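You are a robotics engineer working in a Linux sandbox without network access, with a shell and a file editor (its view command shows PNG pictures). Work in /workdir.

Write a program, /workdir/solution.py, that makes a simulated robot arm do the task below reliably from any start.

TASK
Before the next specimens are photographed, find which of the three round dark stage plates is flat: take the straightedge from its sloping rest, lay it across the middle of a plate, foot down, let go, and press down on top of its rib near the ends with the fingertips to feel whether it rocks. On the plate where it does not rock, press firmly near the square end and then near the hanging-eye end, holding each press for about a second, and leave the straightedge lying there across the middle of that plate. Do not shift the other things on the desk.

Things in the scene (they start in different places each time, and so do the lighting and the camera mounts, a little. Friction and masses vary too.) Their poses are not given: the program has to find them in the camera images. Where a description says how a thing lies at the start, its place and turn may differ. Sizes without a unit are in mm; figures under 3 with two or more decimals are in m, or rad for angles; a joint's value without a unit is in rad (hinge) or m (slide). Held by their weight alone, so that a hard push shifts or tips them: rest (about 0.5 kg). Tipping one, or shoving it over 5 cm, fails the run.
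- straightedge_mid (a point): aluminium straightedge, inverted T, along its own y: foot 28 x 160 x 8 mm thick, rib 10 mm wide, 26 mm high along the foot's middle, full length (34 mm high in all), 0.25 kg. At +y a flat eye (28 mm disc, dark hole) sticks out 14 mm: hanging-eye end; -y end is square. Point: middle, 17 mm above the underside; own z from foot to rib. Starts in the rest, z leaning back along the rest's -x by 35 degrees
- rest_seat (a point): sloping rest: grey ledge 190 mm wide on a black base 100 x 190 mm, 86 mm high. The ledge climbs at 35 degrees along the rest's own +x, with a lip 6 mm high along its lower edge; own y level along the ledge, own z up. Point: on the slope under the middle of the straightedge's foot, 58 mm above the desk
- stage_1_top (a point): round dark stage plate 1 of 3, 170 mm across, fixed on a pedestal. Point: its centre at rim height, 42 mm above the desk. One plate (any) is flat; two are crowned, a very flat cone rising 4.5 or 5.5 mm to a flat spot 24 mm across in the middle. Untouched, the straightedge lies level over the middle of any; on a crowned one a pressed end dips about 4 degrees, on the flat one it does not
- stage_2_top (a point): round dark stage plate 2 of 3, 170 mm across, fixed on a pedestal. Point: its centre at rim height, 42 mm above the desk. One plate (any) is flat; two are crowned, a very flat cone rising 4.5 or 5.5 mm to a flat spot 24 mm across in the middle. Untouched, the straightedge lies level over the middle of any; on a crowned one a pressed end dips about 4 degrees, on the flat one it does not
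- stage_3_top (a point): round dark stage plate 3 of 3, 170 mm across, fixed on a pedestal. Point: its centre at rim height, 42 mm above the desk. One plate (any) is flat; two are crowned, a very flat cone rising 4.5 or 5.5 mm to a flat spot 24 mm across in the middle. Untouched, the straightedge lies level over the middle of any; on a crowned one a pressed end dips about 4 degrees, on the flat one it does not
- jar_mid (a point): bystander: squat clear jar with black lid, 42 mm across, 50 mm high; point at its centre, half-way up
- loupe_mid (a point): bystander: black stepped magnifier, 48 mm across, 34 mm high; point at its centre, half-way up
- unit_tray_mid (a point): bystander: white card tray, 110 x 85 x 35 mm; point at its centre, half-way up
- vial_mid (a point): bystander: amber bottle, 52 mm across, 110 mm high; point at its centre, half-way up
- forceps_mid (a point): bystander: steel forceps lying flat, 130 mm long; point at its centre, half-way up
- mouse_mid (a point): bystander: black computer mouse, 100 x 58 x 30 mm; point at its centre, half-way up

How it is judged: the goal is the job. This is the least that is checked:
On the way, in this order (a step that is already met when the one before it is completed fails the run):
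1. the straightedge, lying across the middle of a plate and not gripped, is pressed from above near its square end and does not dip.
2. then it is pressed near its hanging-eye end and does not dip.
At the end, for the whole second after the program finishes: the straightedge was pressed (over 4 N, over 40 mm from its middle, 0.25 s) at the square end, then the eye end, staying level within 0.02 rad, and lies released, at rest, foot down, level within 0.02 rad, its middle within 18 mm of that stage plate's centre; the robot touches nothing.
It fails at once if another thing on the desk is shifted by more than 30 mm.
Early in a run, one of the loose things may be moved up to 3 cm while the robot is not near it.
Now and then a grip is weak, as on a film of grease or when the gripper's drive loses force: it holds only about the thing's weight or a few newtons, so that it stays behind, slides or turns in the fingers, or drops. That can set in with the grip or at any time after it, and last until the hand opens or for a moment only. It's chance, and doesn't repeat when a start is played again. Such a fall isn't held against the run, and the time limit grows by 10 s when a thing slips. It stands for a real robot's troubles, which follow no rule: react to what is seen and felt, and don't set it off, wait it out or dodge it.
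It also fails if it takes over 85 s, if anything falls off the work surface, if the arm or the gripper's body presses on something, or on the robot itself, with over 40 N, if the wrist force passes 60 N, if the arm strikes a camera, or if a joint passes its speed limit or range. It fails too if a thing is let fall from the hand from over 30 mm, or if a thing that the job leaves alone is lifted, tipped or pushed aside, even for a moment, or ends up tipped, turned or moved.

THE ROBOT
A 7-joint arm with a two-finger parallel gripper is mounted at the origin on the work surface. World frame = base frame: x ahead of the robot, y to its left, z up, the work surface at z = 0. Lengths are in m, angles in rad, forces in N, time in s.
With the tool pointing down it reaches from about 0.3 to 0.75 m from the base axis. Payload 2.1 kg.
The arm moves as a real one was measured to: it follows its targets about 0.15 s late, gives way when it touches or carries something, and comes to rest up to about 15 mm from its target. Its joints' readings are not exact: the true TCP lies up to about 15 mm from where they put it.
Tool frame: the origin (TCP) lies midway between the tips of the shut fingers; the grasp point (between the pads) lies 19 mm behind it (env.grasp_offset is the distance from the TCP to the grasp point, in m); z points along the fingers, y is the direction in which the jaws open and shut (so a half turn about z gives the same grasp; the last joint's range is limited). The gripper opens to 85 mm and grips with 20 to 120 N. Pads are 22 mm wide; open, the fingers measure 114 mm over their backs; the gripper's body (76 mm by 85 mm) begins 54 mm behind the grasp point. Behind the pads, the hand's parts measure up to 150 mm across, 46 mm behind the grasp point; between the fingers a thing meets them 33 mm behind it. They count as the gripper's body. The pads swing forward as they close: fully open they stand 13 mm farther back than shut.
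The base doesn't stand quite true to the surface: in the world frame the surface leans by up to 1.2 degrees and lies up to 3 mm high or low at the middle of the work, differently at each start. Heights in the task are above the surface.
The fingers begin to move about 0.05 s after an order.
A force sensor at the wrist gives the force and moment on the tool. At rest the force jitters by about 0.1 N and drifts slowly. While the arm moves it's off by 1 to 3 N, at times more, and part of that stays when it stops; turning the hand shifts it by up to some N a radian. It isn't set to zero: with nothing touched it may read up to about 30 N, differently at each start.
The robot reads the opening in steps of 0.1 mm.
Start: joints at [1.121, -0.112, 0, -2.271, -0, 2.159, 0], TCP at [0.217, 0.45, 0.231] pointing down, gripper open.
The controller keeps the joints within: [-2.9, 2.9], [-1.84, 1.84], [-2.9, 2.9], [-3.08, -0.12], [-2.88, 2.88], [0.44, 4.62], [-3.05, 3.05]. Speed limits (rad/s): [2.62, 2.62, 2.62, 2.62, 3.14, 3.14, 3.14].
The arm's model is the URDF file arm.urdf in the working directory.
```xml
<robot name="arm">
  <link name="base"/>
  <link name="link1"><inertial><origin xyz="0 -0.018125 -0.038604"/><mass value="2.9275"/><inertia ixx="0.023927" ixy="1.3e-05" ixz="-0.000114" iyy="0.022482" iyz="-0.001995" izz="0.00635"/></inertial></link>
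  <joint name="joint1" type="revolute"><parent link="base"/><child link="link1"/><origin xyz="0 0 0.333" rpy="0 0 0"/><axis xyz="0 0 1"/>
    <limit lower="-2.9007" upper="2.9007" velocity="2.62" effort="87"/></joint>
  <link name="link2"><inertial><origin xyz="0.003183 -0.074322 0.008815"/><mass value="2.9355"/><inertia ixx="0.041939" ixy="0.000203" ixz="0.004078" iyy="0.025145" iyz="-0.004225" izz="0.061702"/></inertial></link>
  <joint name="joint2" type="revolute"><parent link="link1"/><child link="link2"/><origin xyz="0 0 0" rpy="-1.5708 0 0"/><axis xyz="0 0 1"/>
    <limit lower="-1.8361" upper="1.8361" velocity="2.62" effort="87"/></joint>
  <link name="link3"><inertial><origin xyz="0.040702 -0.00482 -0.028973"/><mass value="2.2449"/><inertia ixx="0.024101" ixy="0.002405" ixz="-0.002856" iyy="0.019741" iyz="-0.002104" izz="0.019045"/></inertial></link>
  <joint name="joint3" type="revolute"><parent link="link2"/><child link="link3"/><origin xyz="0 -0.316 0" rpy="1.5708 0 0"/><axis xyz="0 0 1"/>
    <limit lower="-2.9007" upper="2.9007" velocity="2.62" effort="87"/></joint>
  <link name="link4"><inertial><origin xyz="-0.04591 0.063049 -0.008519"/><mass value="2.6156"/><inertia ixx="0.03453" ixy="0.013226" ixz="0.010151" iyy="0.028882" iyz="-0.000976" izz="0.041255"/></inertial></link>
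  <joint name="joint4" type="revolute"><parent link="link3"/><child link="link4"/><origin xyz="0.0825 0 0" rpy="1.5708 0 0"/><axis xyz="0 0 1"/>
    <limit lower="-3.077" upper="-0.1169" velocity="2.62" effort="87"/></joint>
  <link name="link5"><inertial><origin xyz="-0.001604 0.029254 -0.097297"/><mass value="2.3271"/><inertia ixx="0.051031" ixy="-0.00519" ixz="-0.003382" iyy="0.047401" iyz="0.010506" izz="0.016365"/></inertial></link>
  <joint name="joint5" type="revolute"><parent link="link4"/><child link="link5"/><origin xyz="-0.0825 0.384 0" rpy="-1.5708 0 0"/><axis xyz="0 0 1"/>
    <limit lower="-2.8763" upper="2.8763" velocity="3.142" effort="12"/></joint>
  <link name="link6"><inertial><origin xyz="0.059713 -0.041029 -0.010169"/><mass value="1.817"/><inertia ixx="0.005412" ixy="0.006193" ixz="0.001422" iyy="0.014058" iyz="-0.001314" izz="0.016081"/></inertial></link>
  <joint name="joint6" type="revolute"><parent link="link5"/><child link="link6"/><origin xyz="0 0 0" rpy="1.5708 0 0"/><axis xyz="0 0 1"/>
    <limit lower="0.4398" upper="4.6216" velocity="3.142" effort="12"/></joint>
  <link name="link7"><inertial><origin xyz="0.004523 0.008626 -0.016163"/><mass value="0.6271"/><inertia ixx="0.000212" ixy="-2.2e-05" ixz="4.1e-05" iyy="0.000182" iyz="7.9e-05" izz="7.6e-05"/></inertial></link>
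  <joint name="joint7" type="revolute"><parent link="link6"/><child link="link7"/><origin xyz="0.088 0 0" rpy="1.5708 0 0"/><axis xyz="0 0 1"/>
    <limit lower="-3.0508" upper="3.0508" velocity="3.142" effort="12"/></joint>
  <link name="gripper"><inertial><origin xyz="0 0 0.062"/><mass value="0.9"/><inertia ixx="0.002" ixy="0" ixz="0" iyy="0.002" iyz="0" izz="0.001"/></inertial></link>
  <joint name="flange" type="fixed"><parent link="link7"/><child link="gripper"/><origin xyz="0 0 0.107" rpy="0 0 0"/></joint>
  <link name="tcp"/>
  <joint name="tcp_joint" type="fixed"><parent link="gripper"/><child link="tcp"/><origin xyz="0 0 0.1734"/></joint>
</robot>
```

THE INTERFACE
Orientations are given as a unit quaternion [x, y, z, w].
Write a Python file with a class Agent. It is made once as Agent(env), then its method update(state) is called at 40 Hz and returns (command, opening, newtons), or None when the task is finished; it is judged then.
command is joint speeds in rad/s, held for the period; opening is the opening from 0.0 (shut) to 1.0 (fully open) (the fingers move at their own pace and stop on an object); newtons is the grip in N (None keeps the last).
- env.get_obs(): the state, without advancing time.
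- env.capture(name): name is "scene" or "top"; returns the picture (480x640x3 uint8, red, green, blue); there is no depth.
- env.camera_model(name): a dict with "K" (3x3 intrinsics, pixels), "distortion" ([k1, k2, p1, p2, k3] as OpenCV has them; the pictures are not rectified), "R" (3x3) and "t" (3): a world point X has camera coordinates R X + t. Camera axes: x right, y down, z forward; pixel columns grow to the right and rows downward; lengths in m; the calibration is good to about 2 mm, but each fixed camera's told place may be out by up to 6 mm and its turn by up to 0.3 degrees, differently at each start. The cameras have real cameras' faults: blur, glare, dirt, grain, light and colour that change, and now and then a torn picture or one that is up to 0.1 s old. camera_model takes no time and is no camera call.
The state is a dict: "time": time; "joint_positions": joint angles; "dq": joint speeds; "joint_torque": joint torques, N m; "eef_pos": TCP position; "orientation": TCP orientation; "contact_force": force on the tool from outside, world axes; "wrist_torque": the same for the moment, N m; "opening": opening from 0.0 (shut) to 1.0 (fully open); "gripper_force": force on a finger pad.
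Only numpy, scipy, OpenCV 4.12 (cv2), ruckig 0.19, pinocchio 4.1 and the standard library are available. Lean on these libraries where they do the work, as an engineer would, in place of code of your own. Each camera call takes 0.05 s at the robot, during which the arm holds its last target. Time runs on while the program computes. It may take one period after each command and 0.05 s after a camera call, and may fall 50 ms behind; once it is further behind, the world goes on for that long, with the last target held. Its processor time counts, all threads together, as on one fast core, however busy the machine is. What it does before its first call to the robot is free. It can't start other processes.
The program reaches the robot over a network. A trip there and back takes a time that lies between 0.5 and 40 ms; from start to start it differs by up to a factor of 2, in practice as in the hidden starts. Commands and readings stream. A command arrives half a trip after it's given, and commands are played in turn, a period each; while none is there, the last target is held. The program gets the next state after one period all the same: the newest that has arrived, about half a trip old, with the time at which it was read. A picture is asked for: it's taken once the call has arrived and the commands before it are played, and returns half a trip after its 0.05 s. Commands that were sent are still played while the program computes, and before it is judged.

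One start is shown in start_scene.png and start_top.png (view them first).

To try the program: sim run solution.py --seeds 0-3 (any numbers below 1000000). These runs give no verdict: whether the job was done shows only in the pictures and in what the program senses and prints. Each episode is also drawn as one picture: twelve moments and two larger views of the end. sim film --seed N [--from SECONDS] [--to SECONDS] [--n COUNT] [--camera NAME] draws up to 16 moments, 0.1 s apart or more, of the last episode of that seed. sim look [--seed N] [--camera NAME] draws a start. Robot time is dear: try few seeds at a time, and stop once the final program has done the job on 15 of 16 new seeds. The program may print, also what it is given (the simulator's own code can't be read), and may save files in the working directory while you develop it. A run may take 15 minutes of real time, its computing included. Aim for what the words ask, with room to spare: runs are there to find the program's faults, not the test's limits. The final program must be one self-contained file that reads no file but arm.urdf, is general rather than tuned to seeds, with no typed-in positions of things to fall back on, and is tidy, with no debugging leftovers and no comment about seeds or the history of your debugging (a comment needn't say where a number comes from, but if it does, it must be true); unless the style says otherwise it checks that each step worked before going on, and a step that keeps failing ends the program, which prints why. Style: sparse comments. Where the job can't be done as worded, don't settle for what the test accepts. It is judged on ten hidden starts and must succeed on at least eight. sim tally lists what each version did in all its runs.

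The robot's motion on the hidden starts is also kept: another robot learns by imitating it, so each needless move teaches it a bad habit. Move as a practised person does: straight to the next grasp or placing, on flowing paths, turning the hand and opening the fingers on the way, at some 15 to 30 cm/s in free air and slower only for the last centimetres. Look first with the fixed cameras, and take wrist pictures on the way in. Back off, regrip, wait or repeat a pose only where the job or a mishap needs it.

View /workdir/start_scene.png

View /workdir/start_top.png

```bash
cd /workdir; ls -la; sim --help; sim run --help; sim look --help; sim film --help; nproc; python3 -V; pip list 2>/dev/null
```

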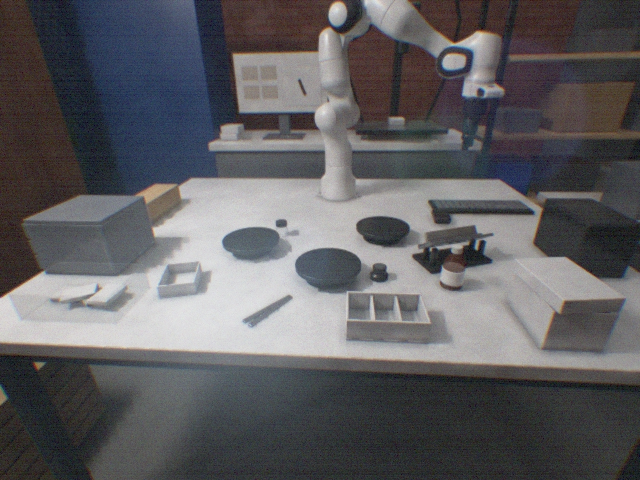

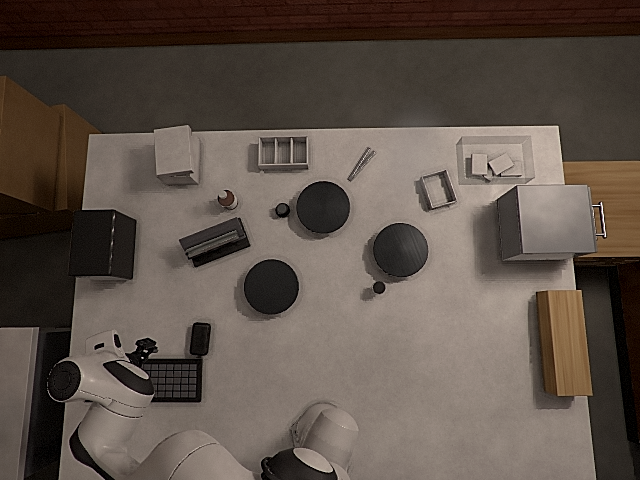

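```text
total 996
drwxr-xr-x  3 agent agent   4096 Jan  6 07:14 .
drwxr-xr-x 23 root  root    4096 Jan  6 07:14 ..
-rw-r--r--  1 agent agent   3548 Jan  1  1970 arm.urdf
drwxr-xr-x  2 agent agent   4096 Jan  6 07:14 pics
-rw-r--r--  1 agent agent 559802 Jan  1  1970 start_scene.png
-rw-r--r--  1 agent agent 438605 Jan  1  1970 start_top.png
usage: sim [-h] {run,look,film,tally} ...

positional arguments:
  {run,look,film,tally}

options:
  -h, --help            show this help message and exit
usage: sim run [-h] [--seeds SEEDS] [--film] program

positional arguments:
  program

options:
  -h, --help     show this help message and exit
  --seeds SEEDS
  --film
usage: sim look [-h] [--seed SEED] [--camera CAMERA]

options:
  -h, --help       show this help message and exit
  --seed SEED
  --camera CAMERA
usage: sim film [-h] [--seed SEED] [--from START] [--to STOP] [--n N]
                [--camera CAMERA]

options:
  -h, --help       show this help message and exit
  --seed SEED
  --from START
  --to STOP
  --n N
  --camera CAMERA
4
Python 3.13.15
```

```bash
cd /workdir; ls pics; for s in 0 1 2; do sim look --seed $s; done; sim look --seed 3 --camera top; ls -la pics; sim tally; python3 -c "import cv2,scipy,pinocchio,ruckig; print('ok')"; python3 -c "import matplotlib"
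```

```text
picture: /workdir/pics/look_1.png
picture: /workdir/pics/look_2.png
picture: /workdir/pics/look_3.png
picture: /workdir/pics/look_4.png
total 1636
drwxr-xr-x 2 agent agent   4096 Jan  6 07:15 .
drwxr-xr-x 3 agent agent   4096 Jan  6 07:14 ..
-rw-r--r-- 1 agent agent 587784 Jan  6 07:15 look_1.png
-rw-r--r-- 1 agent agent 316419 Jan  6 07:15 look_2.png
-rw-r--r-- 1 agent agent 273876 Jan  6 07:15 look_3.png
-rw-r--r-- 1 agent agent 480795 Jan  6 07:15 look_4.png
no runs yet
ok
Traceback (most recent call last):
  File "<string>", line 1, in <module>
    import matplotlib
ModuleNotFoundError: No module named 'matplotlib'
```

View /workdir/pics/look_1.png

View /workdir/pics/look_2.png

View /workdir/pics/look_4.png

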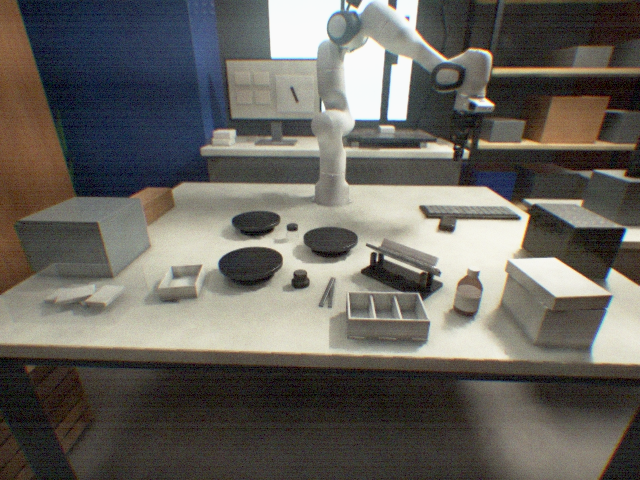

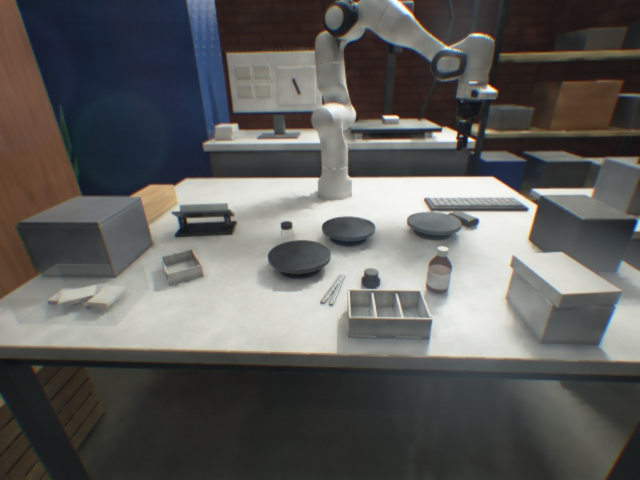

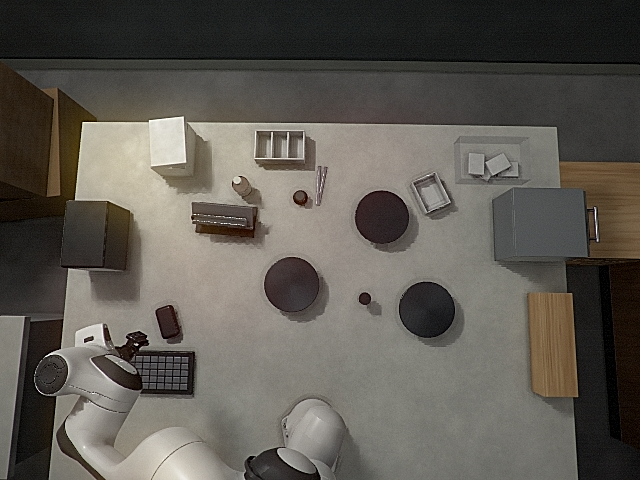

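```bash
mkdir -p /workdir/dev/data; cd /workdir; cat > dev/grab.py <<'E'
import numpy as np, pickle, os, time, glob
class Agent:
    def __init__(s, env):
        s.env=env
    def update(s, st):
        e=s.env
        d={'st':st,'go':e.grasp_offset}
        for n in ('top','scene'):
            d[n+'_cam']=e.camera_model(n); d[n]=[]
        for i in range(3):
            for n in ('top','scene'): d[n].append(e.capture(n))
        k=len(glob.glob('/workdir/dev/data/g*.pkl'))
        pickle.dump(d,open(f'/workdir/dev/data/g{k:03d}.pkl','wb'))
        print(k, e.get_obs()['time'])
        if k==0: print({a:b for a,b in d.items() if a not in('top','scene')}, [a for a in dir(e) if a[0]!='_'])
        return None
E
time sim run dev/grab.py --seeds 0-0; ls dev/data
```

```text
seed 0: ran (1.63 s)
  peaks (forces smoothed over 0.04 s; joint_speed as a share of its limit): {'wrist_N': 0.05, 'joint_speed': 0.0}
  printed:
    0 0.3333
    {'st': {'time': 0.0, 'joint_positions': array([ 1.12099903e+00, -1.08942192e-01,  2.20062209e-06, -2.27066843e+00,
           -2.40505021e-07,  2.15938494e+00,  2.28216829e-06]), 'dq': array([-0.00248901, -0.00143931, -0.00223692, -0.00064961,  0.00123356,
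            0.00446547,  0.00026085]), 'joint_torque': array([ -0.18146068, -27.66382629,  -0.23736064,  23.06669283,
             0.65515755,   2.42815687,  -0.08079434]), 'eef_pos': array([0.21732206, 0.45012617, 0.23006198]), 'orientation': array([ 8.46989078e-01,  5.31609002e-01, -9.91411869e-04,  6.22517637e-04]), 'contact_force': array([  7.96000437,  15.34289002, -25.70213152]), 'wrist_torque': array([ 0.35957269, -0.48515186, -0.18113874]), 'gripper_force': 0.0, 'opening': 0.9999063231850116}, 'go': 0.0187, 'top_cam': {'K': array([[432.11333333,   0.        , 324.15333333],
           [  0.        , 431.56666667, 239.78666667],
           [  0.        ,   0.        ,   1.        ]]), 'distortion': array([-0.0562 ,  0.06441,  0.0006 ,  0.00081, -0.02084]), 'R': array([[ 0.01093127, -0.99988728, -0.01029286],
           [-0.98588335, -0.00905713, -0.1671885 ],
           [ 0.16707643,  0.01197515, -0.98587122]]), 't': array([-0.03305606,  0.57367264,  1.2813799 ])}, 'scene_cam': {'K': array([[336.71111111,   0.        , 319.5       ],
           [  0.        , 336.71111111, 239.5       ],
           [  0.        ,   0.        ,   1.        ]]), 'distortion': array([ 0.003 , -0.0001,  0.    ,  0.    ,  0.    ]), 'R': array([[-0.03967899,  0.99903162,  0.01901035],
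           [ 0.40562954,  0.03349191, -0.91342376],
           [-0.91317592, -0.02853258, -0.40656566]]), 't': array([ 0.05329941, -0.16384353,  1.51513891])}} ['IKError', 'camera_model', 'capture', 'get_obs', 'grasp_offset']
1 run
g000.pkl

real	0m4.362s
user	0m0.030s
sys	0m0.009s
```

```bash
cd /workdir; time sim run dev/grab.py --seeds 1-15 | grep -v peaks | tr '\n' ' '; cat > dev/sheet.py <<'E'
import pickle,glob,cv2,numpy as np
fs=sorted(glob.glob('dev/data/g*.pkl'))
D=[pickle.load(open(f,'rb')) for f in fs]
for n,(a,b,c,d) in (('top',(110,400,60,580)),('scene',(150,350,80,600))):
    ims=[x[n][0][a:b,c:d,::-1] for x in D]
    cv2.imwrite(f'dev/sheet_{n}.png',np.vstack([np.hstack(ims[i:i+4]) for i in range(0,16,4)]))
for x in D[:5]:
  for n in('top','scene'):
    c=x[n+'_cam'];print(n,(-c['R'].T@c['t']).round(3))
E
python3 dev/sheet.py
```

View /workdir/dev/sheet_top.png

View /workdir/dev/sheet_scene.png

```text
seed 1: ran (1.64 s)   printed:     3 0.3417 seed 2: ran (1.63 s)   printed:     1 0.3333 seed 3: ran (1.65 s)   printed:     2 0.35 seed 4: ran (1.65 s)   printed:     4 0.35 seed 5: ran (1.65 s)   printed:     5 0.35 seed 6: ran (1.64 s)   printed:     7 0.3417 seed 7: ran (1.64 s)   printed:     6 0.3417 seed 8: ran (1.63 s)   printed:     8 0.3333 seed 9: ran (1.63 s)   printed:     10 0.3333 seed 10: ran (1.66 s)   printed:     11 0.3583 seed 11: ran (1.64 s)   printed:     9 0.3417 seed 12: ran (1.62 s)   printed:     12 0.325 seed 13: ran (1.64 s)   printed:     15 0.3417 seed 14: ran (1.65 s)   printed:     13 0.35 seed 15: ran (1.63 s)   printed:     14 0.3333 15 run top [ 0.352 -0.043  1.359]
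scene [ 1.452 -0.005  0.465]
top [ 0.344 -0.055  1.338]
scene [1.423 0.021 0.46 ]
top [ 0.35  -0.047  1.366]
scene [1.432 0.024 0.473]
top [ 0.373 -0.006  1.341]
scene [1.444 0.022 0.449]
top [ 0.383 -0.032  1.367]
scene [1.47  0.019 0.445]

real	0m24.953s
user	0m0.027s
sys	0m0.016s
```

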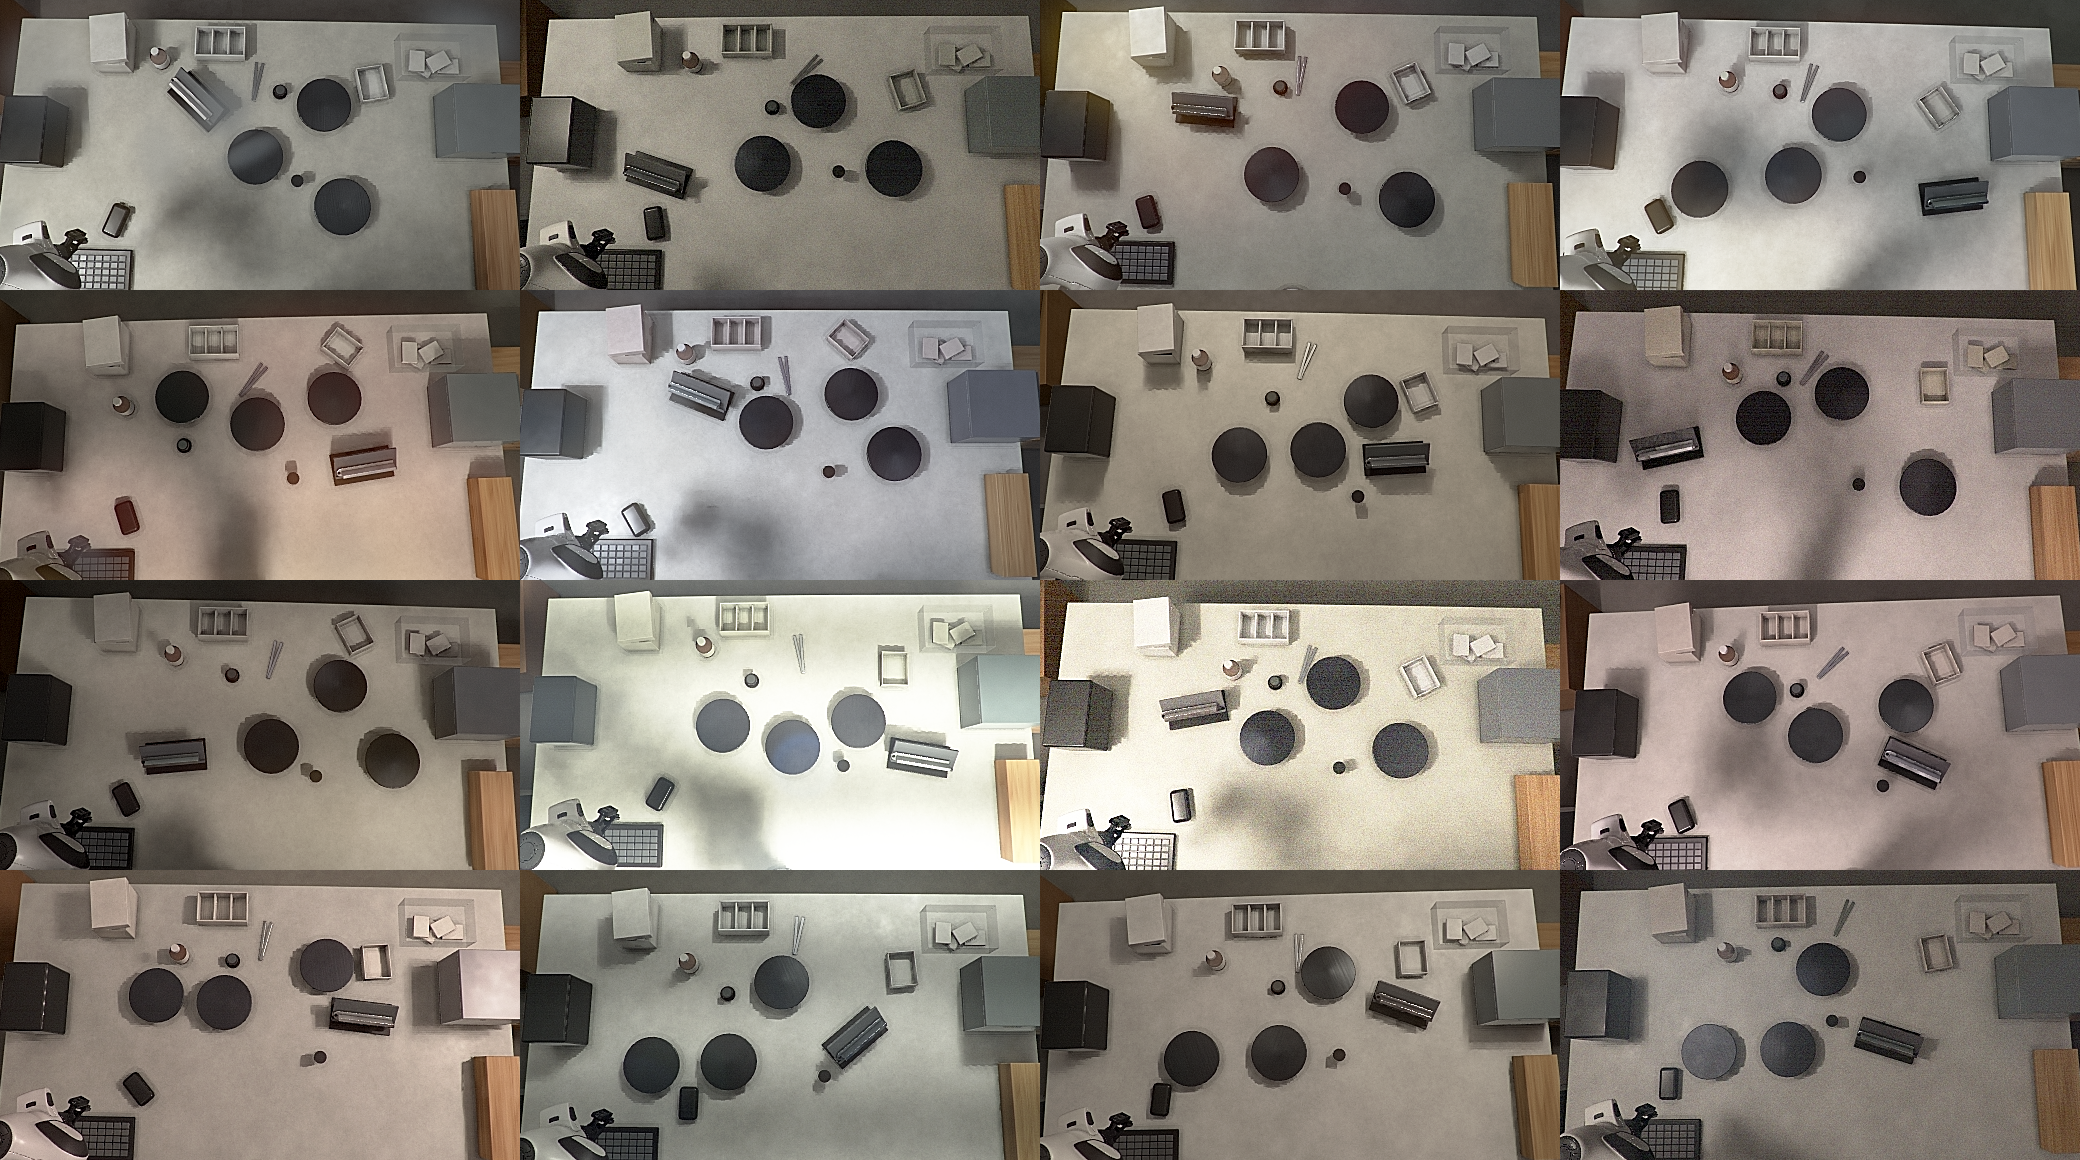

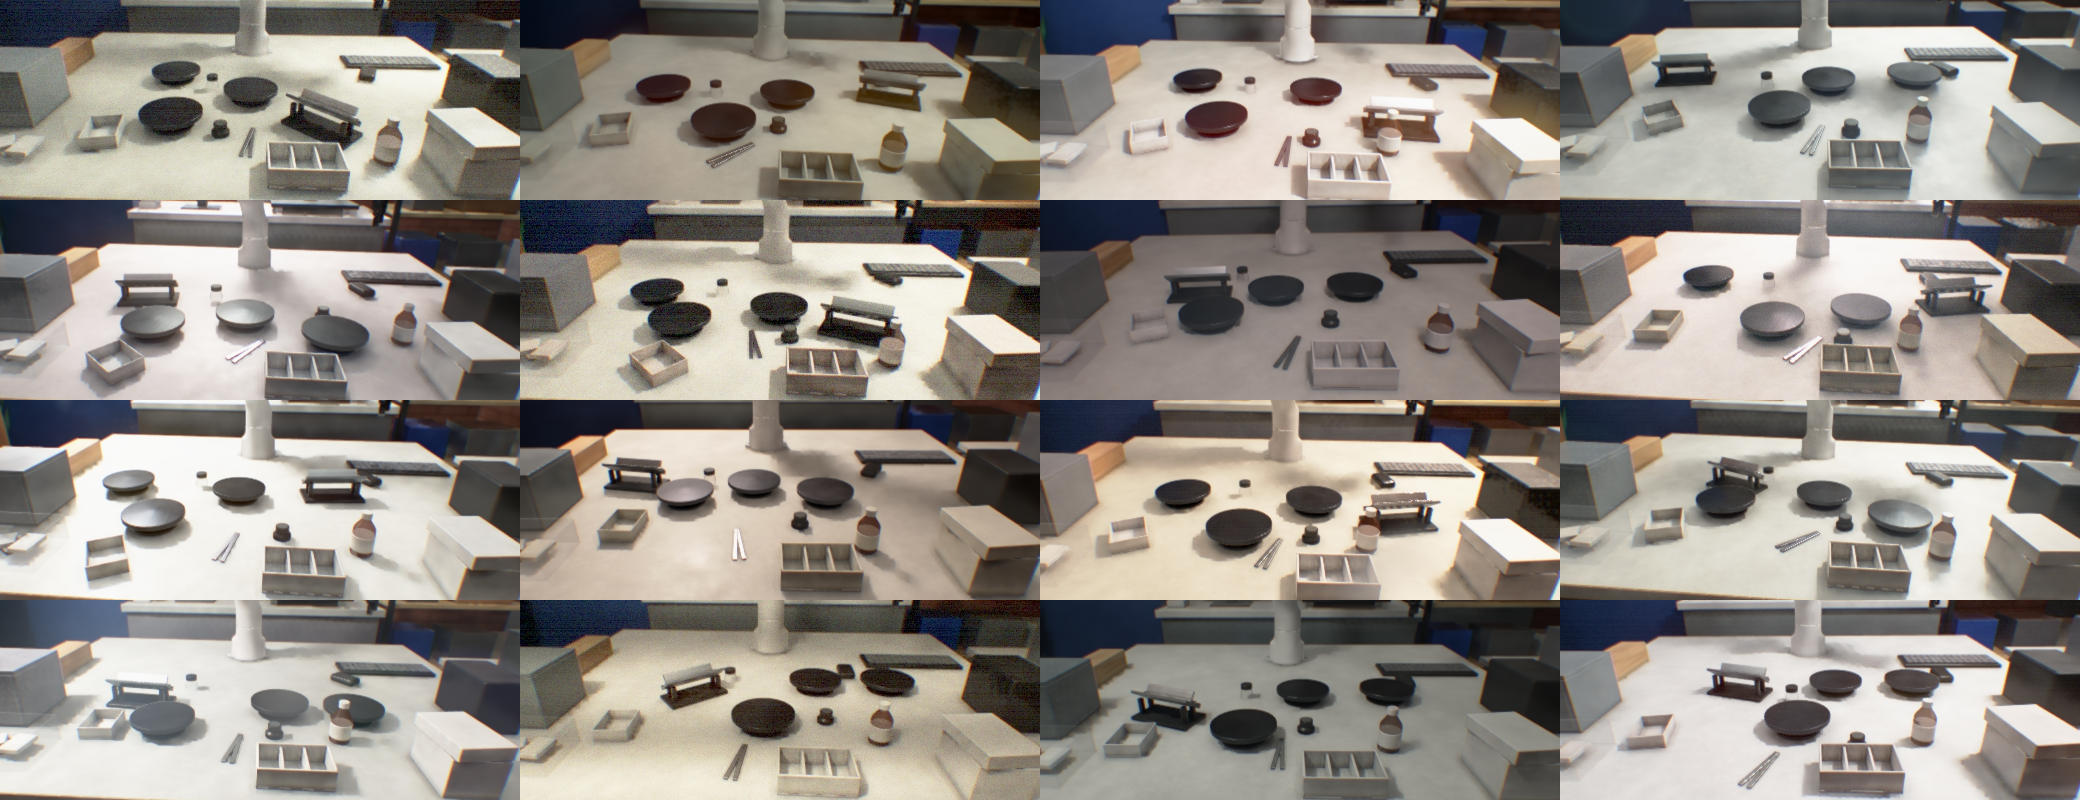

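```bash
cd /workdir; cat > dev/zoom.py <<'E'
import pickle,glob,cv2,numpy as np
fs=sorted(glob.glob('dev/data/g*.pkl'))
D=[pickle.load(open(f,'rb')) for f in fs]
T=[(197,97),(658,174),(1204,108),(1953,196),(364,466),(700,395),(1396,458),(1665,447),(173,756),(922,756),(1193,709),(1914,762),(363,1015),(855,1037),(1404,1004),(1888,1040)]
S=[(320,112),(890,88),(1400,116),(1685,68),(147,290),(858,318),(1198,283),(1955,293),(332,485),(635,475),(1403,512),(1735,473),(140,690),(695,685),(1168,705),(1740,682)]
for n,P,(w,h,ox,oy) in(('top',T,(520,290,60,110)),('scene',S,(520,200,80,150))):
    o=[]
    for d,(u,v) in zip(D,P):
        u=u%w+ox;v=v%h+oy
        im=np.mean(d[n],0)[v-42:v+42,u-50:u+50,::-1]
        im=(im/np.percentile(im,98))**.7*240
        o.append(cv2.resize(im,None,fx=5,fy=5,interpolation=cv2.INTER_CUBIC).clip(0,255).astype('u1'))
    cv2.imwrite(f'dev/z_{n}.png',np.vstack([np.hstack(o[i:i+4]) for i in range(0,16,4)]))
E
python3 dev/zoom.py
```

View /workdir/dev/z_top.png

View /workdir/dev/z_scene.png

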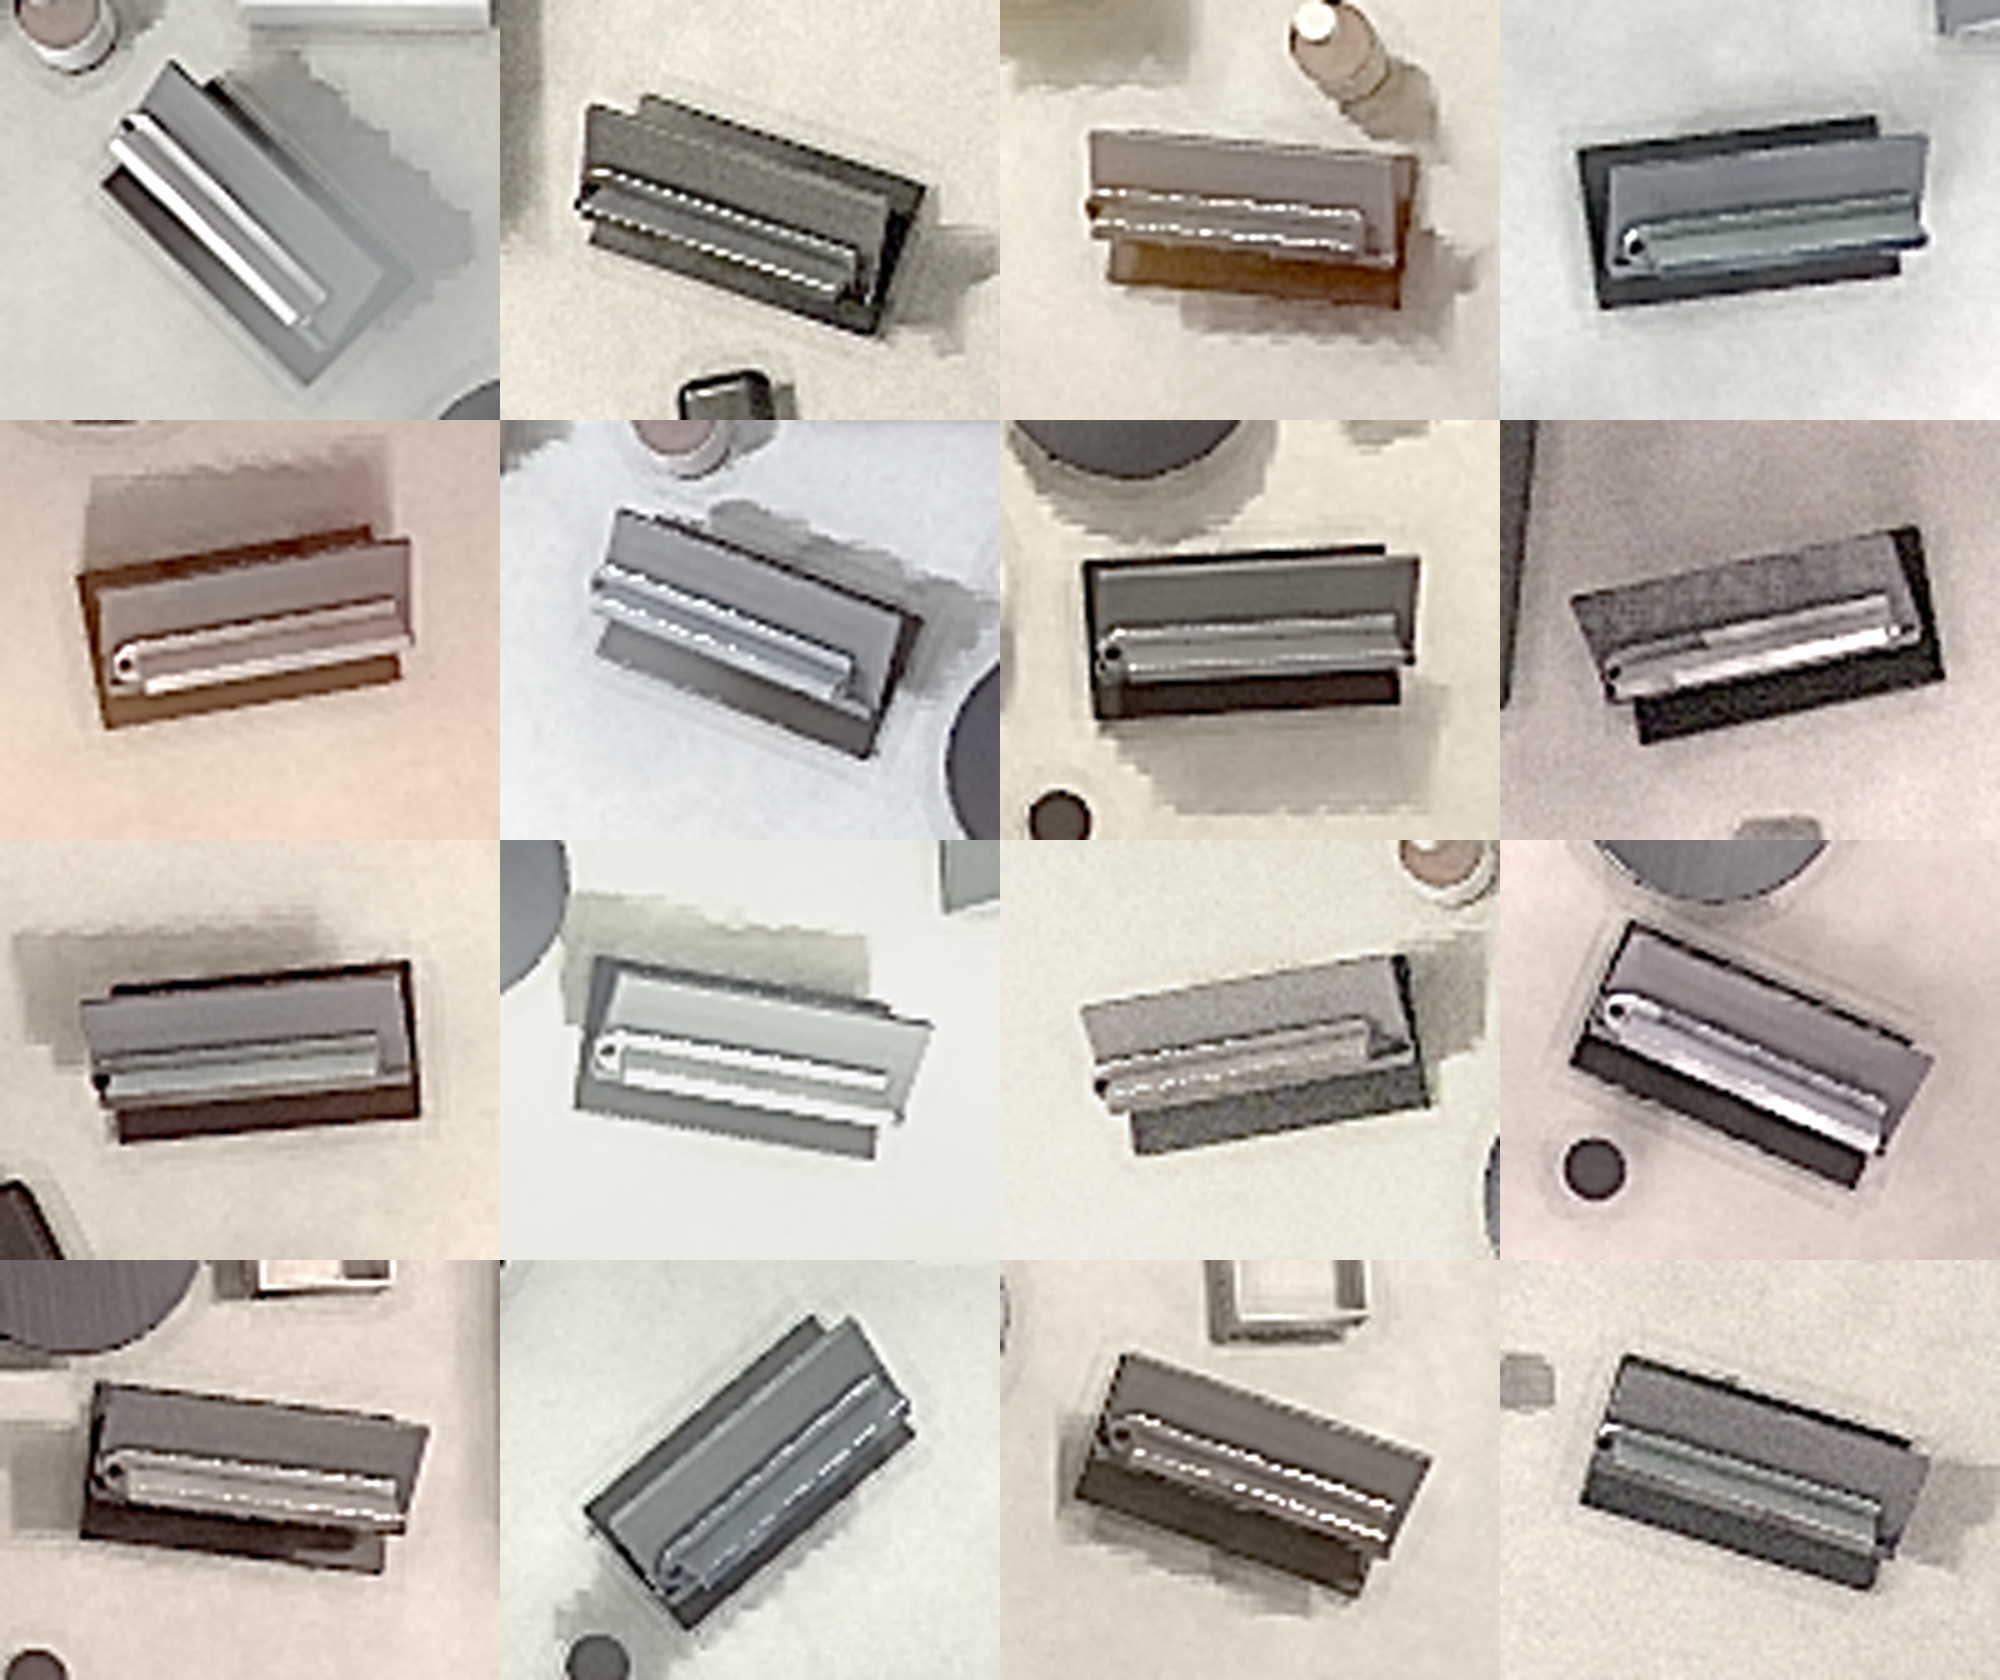

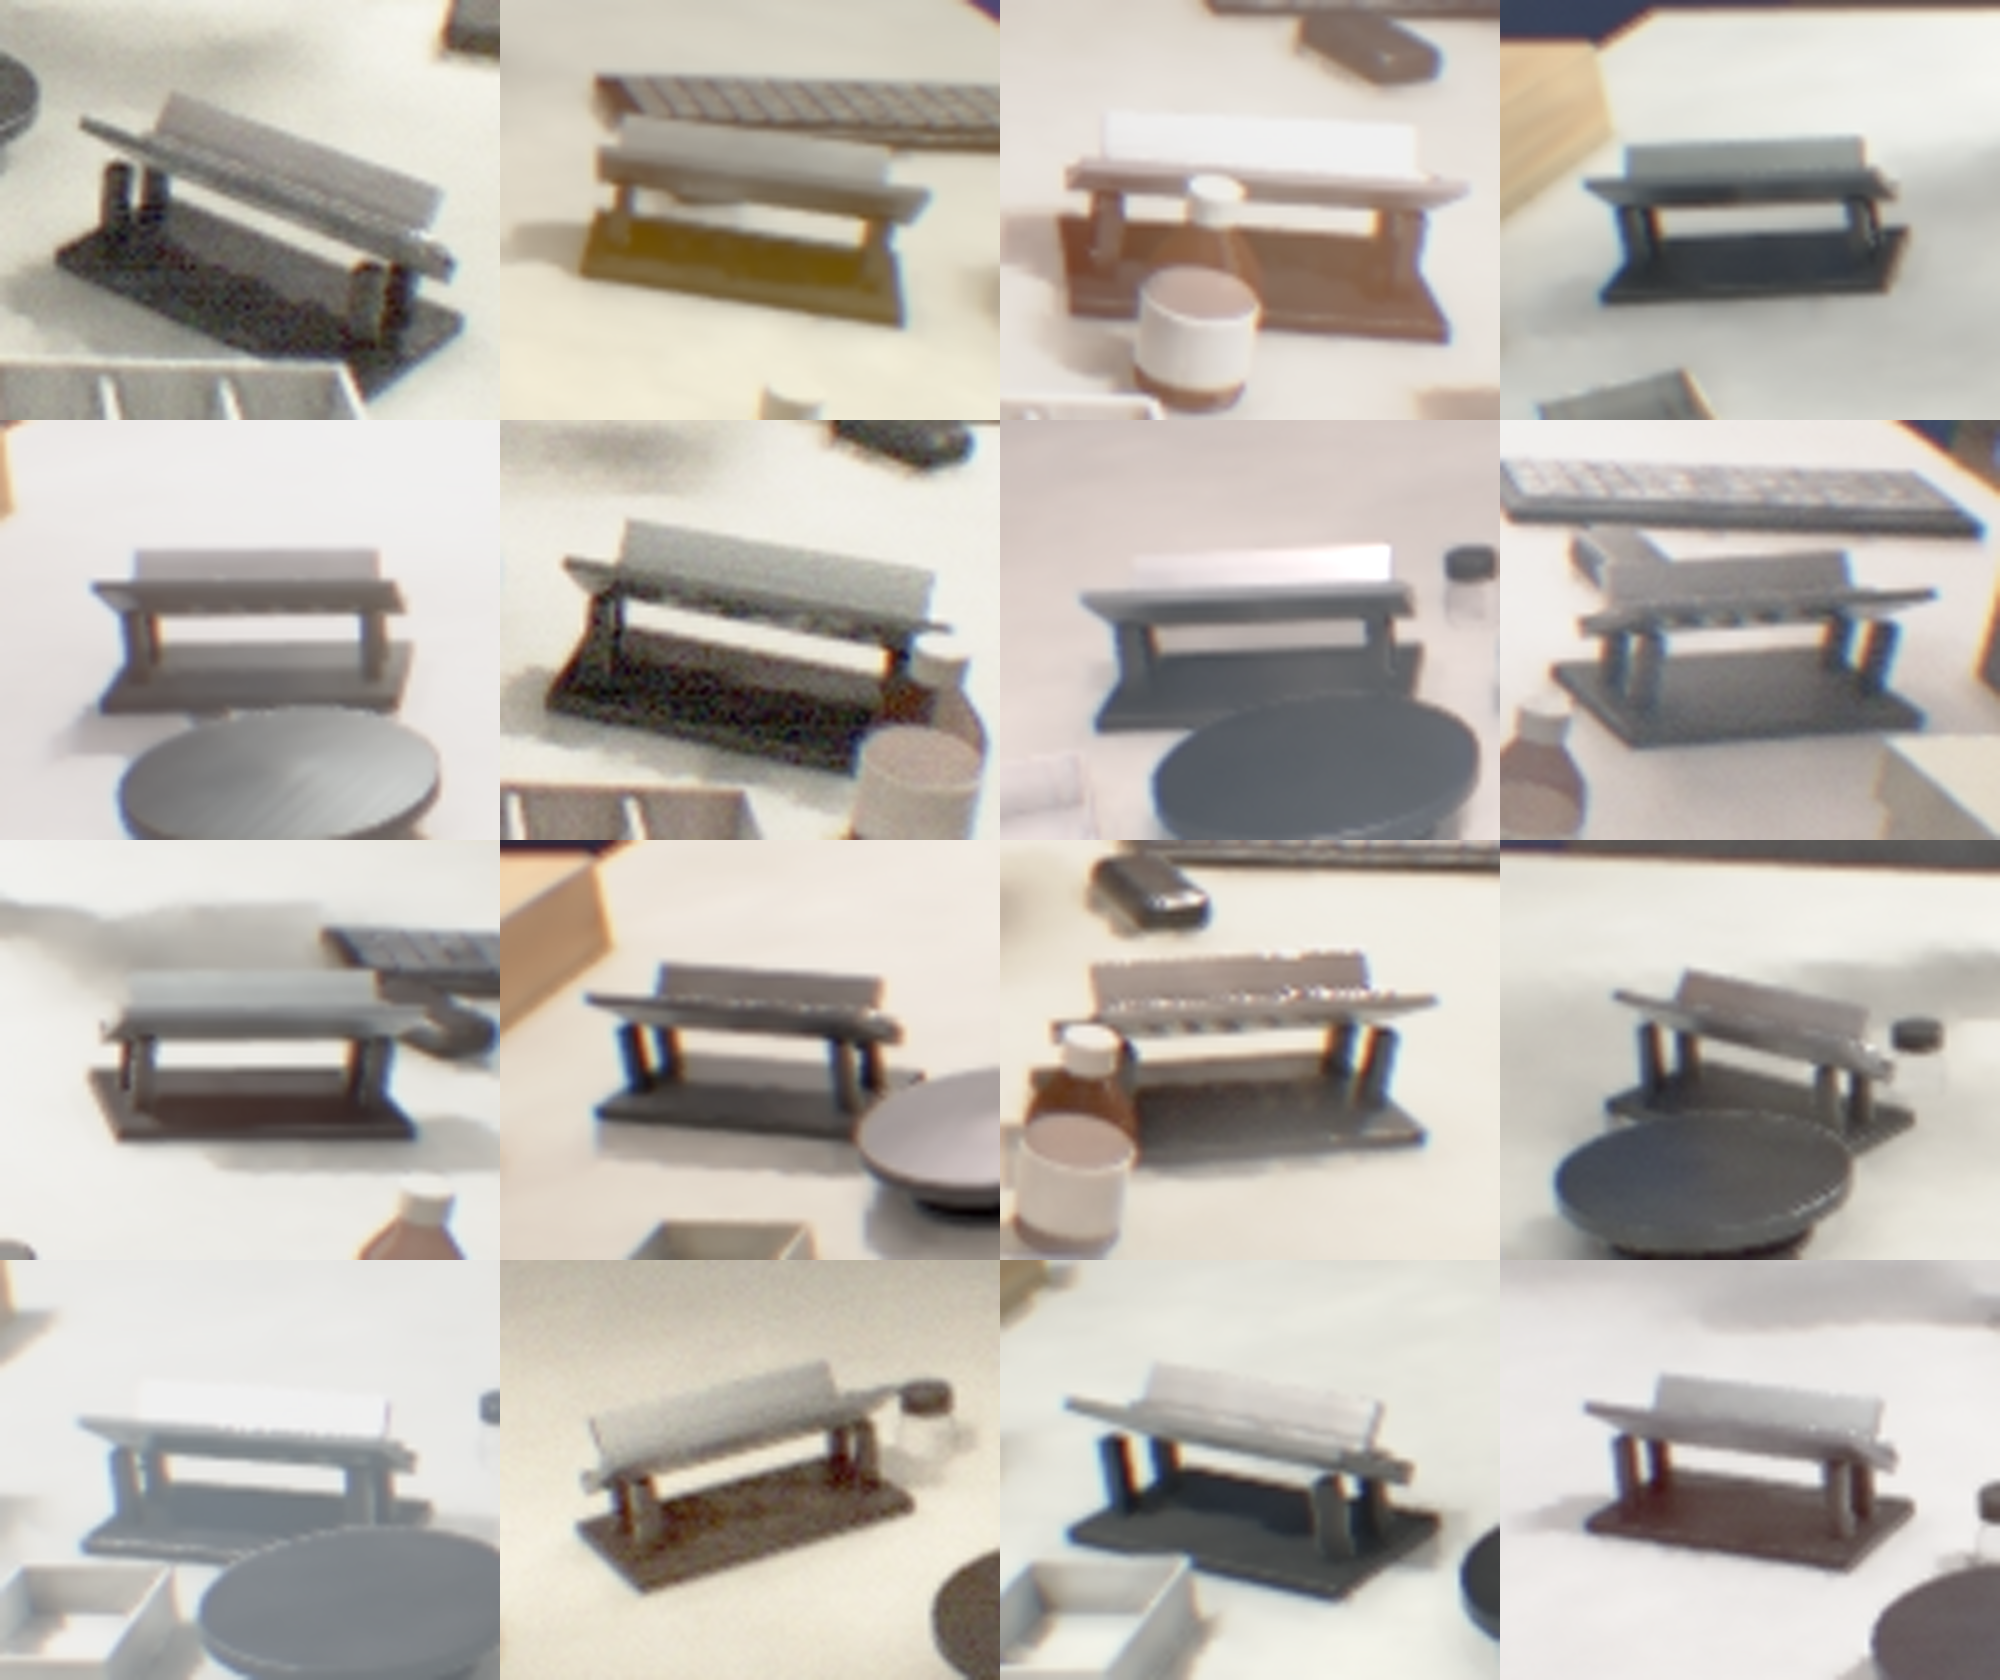

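```bash
cd /workdir; cat > dev/vis.py <<'E'
import cv2, numpy as np
from scipy.spatial.transform import Rotation as Rot
cv2.setNumThreads(1)
LEAN=np.radians(35)
def rot(axis,a):
    v=np.zeros(3); v['xyz'.index(axis)]=a
    return cv2.Rodrigues(v)[0]
def box(x,y,z): return np.array([[a,b,c] for a in x for b in y for c in z],float)/1000
def disc(r,z,n=32,y=0):
    a=np.arange(n)*2*np.pi/n
    return np.vstack([np.c_[r*np.cos(a),y+r*np.sin(a),np.full(n,h)] for h in z])/1000
def moved(parts,R,p): return [v@R.T+p for v in parts]
class Cam:
    def __init__(s,m): s.K,s.d,s.R,s.t=[np.array(m[k],float) for k in('K','distortion','R','t')]
    def project(s,X):
        c=np.asarray(X)@s.R.T+s.t
        x,y=c[...,0]/c[...,2],c[...,1]/c[...,2]
        k1,k2,p1,p2,k3=s.d; r=x*x+y*y; g=1+r*(k1+r*(k2+r*k3))
        return np.stack([s.K[0,0]*(x*g+2*p1*x*y+p2*(r+2*x*x))+s.K[0,2],s.K[1,1]*(y*g+p1*(r+2*y*y)+2*p2*x*y)+s.K[1,2]],-1)
def outline(cam,parts,step=1.5):
    hulls=[cv2.convexHull(cam.project(v).astype('f4'))[:,0].astype(float) for v in parts]
    P,N=[],[]
    for h in hulls:
        e=np.roll(h,-1,0)-h; L=np.linalg.norm(e,axis=1); n=np.c_[e[:,1],-e[:,0]]/L[:,None]
        c=np.r_[0,np.cumsum(L)]; s=np.arange(step/2,c[-1],step); i=np.searchsorted(c,s)-1
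        P.append(h[i]+e[i]*((s-c[i])/L[i])[:,None]); N.append(n[i])
    P,N=np.vstack(P),np.vstack(N); keep=np.ones(len(P),bool)
    for h in hulls:
        e=np.roll(h,-1,0)-h; n=np.c_[e[:,1],-e[:,0]]
        for d in (.1,1.5):
            keep&=((P+d*N)@n.T-(h*n).sum(1)).max(1)>0
    return P[keep],N[keep]
def grad(ims):
    g=np.median([cv2.cvtColor(i,cv2.COLOR_RGB2GRAY) for i in ims],0).astype('f4')
    g=cv2.GaussianBlur(g,(0,0),.7)
    sc=cv2.blur(g,(7,7))+10
    return g,np.dstack([cv2.Sobel(g,-1,1,0)/8/sc,cv2.Sobel(g,-1,0,1)/8/sc])
def sample(G,P):
    return cv2.remap(G,P.astype('f4').reshape(-1,P.shape[-2],2),None,cv2.INTER_LINEAR)
def score(G,P,N):
    g=sample(G,P); a=(g*N).sum(-1); 
    t=np.abs(g[...,0]*N[...,1]-g[...,1]*N[...,0])
    return np.tanh((a-t*.5).clip(0)/.2).mean(-1)
BAR=[box((-14,14),(-80,80),(0,8)),box((-5,5),(-80,80),(8,34)),disc(14,(0,8),12,80)]
def rest_parts(xb=10,tb=8,lo=-20,hi=48,tl=6,px0=-5,px1=25,py=75,pr=7):
    S=rot('y',-LEAN); seat=np.array([0,0,.058])
    return [box((xb-50,xb+50),(-95,95),(0,tb))]+moved([box((lo,hi),(-95,95),(-tl,0)),box((lo,-14),(-95,95),(0,6))]+BAR,S,seat)+[box((x-pr,x+pr),(y-pr,y+pr),(tb,50+.7*x)) for x in(px0,px1) for y in(-py,py)]
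def plate_parts(t=10,r=50): return [disc(85,(42-t,42)),disc(r,(0,30),16)]
def plan_view(cam,g,z,res=.004):
    xs=np.arange(.1,.9,res); ys=np.arange(-.65,.65,res)
    X=np.stack(np.broadcast_arrays(xs[:,None],ys[None],z),-1)
    return xs,ys,sample(g,cam.project(X))
def coarse(cam,g):
    xs,ys,im=plan_view(cam,g,.042); L=np.log(im+10)
    bg=cv2.blur(cv2.dilate(cv2.blur(L,(3,3)),np.ones((35,35))),(15,15))
    dark=((bg-L-.2)/.4).clip(0,1)
    u=np.arange(-35,36)*.004; U,V=np.meshgrid(u,u,indexing='ij')
    def match(d):
        i=(d<0)&(d>-.02); o=(d>.002)&(d<.016); c=d<=-.02
        return cv2.filter2D(dark,-1,(.7*i/i.sum()+.3*c/c.sum()-o/o.sum()).astype('f4'))
    rr=np.hypot(xs[:,None],ys[None]); ok=(rr>.25)&(rr<.8)&(xs[:,None]>.2)
    m=match(np.hypot(U,V)-.085)*ok; pl=[]
    for k in range(3):
        i,j=np.unravel_index(m.argmax(),m.shape); pl.append((xs[i],ys[j],m[i,j]))
        near=np.hypot(xs[:,None]-xs[i],ys[None]-ys[j]); m[near<.15]=0; ok&=near>.12
    best=[]
    for a in np.radians(np.arange(-90,90,7.5)):
        m=match(np.maximum(abs(U*np.cos(a)+V*np.sin(a))-.05,abs(-U*np.sin(a)+V*np.cos(a))-.098))*ok
        i,j=np.unravel_index(m.argmax(),m.shape); best.append((m[i,j],xs[i],ys[j],a))
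    return pl,sorted(best)[::-1]
E
cat > dev/t1.py <<'E'
import sys;sys.path.insert(0,'dev')
from vis import *; import pickle,glob,time
for f in sorted(glob.glob('dev/data/g*.pkl')):
    d=pickle.load(open(f,'rb')); c=Cam(d['top_cam']); t=time.time(); g,G=grad(d['top']); pl,b=coarse(c,g)
    o=[x for x in b if np.hypot(x[1]-b[0][1],x[2]-b[0][2])>.1]
    print(np.round(pl,2).tolist(),np.round(b[0],2),np.round(o[:1],2),round(time.time()-t,2))
E
python3 dev/t1.py
```

```text
[[0.66, -0.21, 0.75], [0.34, -0.26, 0.74], [0.49, -0.0, 0.66]] [ 0.44  0.67  0.18 -0.79] [[0.39 0.54 0.59 1.44]] 0.09
[[0.45, -0.33, 0.76], [0.47, 0.07, 0.66], [0.66, -0.11, 0.55]] [ 0.75  0.44  0.39 -0.26] [[ 0.46  0.51  0.57 -1.57]] 0.08
[[0.34, -0.35, 0.77], [0.63, -0.21, 0.68], [0.41, 0.06, 0.66]] [ 0.53  0.61  0.29 -0.13] [] 0.08
[[0.63, -0.08, 0.8], [0.4, 0.33, 0.73], [0.44, 0.06, 0.72]] [ 0.82  0.38 -0.42  0.13] [] 0.08
[[0.66, -0.26, 0.75], [0.58, -0.01, 0.71], [0.68, 0.22, 0.63]] [ 0.58  0.45 -0.33  0.13] [] 0.09
[[0.46, -0.37, 0.82], [0.65, -0.25, 0.79], [0.56, 0.02, 0.72]] [ 0.48  0.65  0.22 -0.39] [[0.41 0.54 0.59 1.44]] 0.09
[[0.49, -0.05, 0.66], [0.47, 0.19, 0.66], [0.64, -0.21, 0.65]] [ 0.67  0.46 -0.29  0.13] [[0.44 0.48 0.64 1.44]] 0.08
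[[0.6, 0.15, 0.87], [0.68, -0.09, 0.79], [0.4, -0.35, 0.69]] [0.5  0.5  0.43 0.26] [[ 0.33  0.37  0.44 -1.44]] 0.09
[[0.46, -0.05, 0.68], [0.66, -0.26, 0.67], [0.42, -0.42, 0.64]] [0.65 0.42 0.25 0.13] [[ 0.41  0.55 -0.58 -1.44]] 0.08
[[0.5, 0.18, 0.87], [0.52, -0.23, 0.79], [0.44, -0.03, 0.77]] [ 0.42  0.4  -0.42 -0.13] [[0.37 0.49 0.62 0.  ]] 0.08
[[0.47, -0.31, 0.8], [0.68, -0.1, 0.74], [0.5, 0.1, 0.72]] [0.64 0.59 0.32 0.13] [[ 0.36  0.54  0.59 -1.57]] 0.08
[[0.5, 0.03, 0.75], [0.58, -0.25, 0.73], [0.63, 0.23, 0.56]] [ 0.57  0.4  -0.26 -0.39] [[ 0.45  0.22  0.43 -1.31]] 0.08
[[0.55, 0.11, 0.7], [0.57, 0.32, 0.67], [0.66, -0.17, 0.59]] [ 0.73  0.51 -0.31 -0.13] [[ 0.66  0.29 -0.65 -1.57]] 0.09
[[0.39, 0.39, 0.74], [0.4, 0.16, 0.69], [0.65, 0.01, 0.61]] [ 0.77  0.48 -0.22  0.79] [[ 0.44  0.56 -0.57 -1.57]] 0.08
[[0.43, 0.06, 0.71], [0.42, 0.32, 0.67], [0.66, -0.09, 0.64]] [ 0.66  0.56 -0.33 -0.39] [[ 0.59  0.54 -0.57 -1.57]] 0.08
[[0.67, -0.01, 0.75], [0.42, 0.1, 0.69], [0.41, 0.32, 0.5]] [ 0.84  0.44 -0.21 -0.26] [[0.4  0.49 0.63 0.26]] 0.08
```

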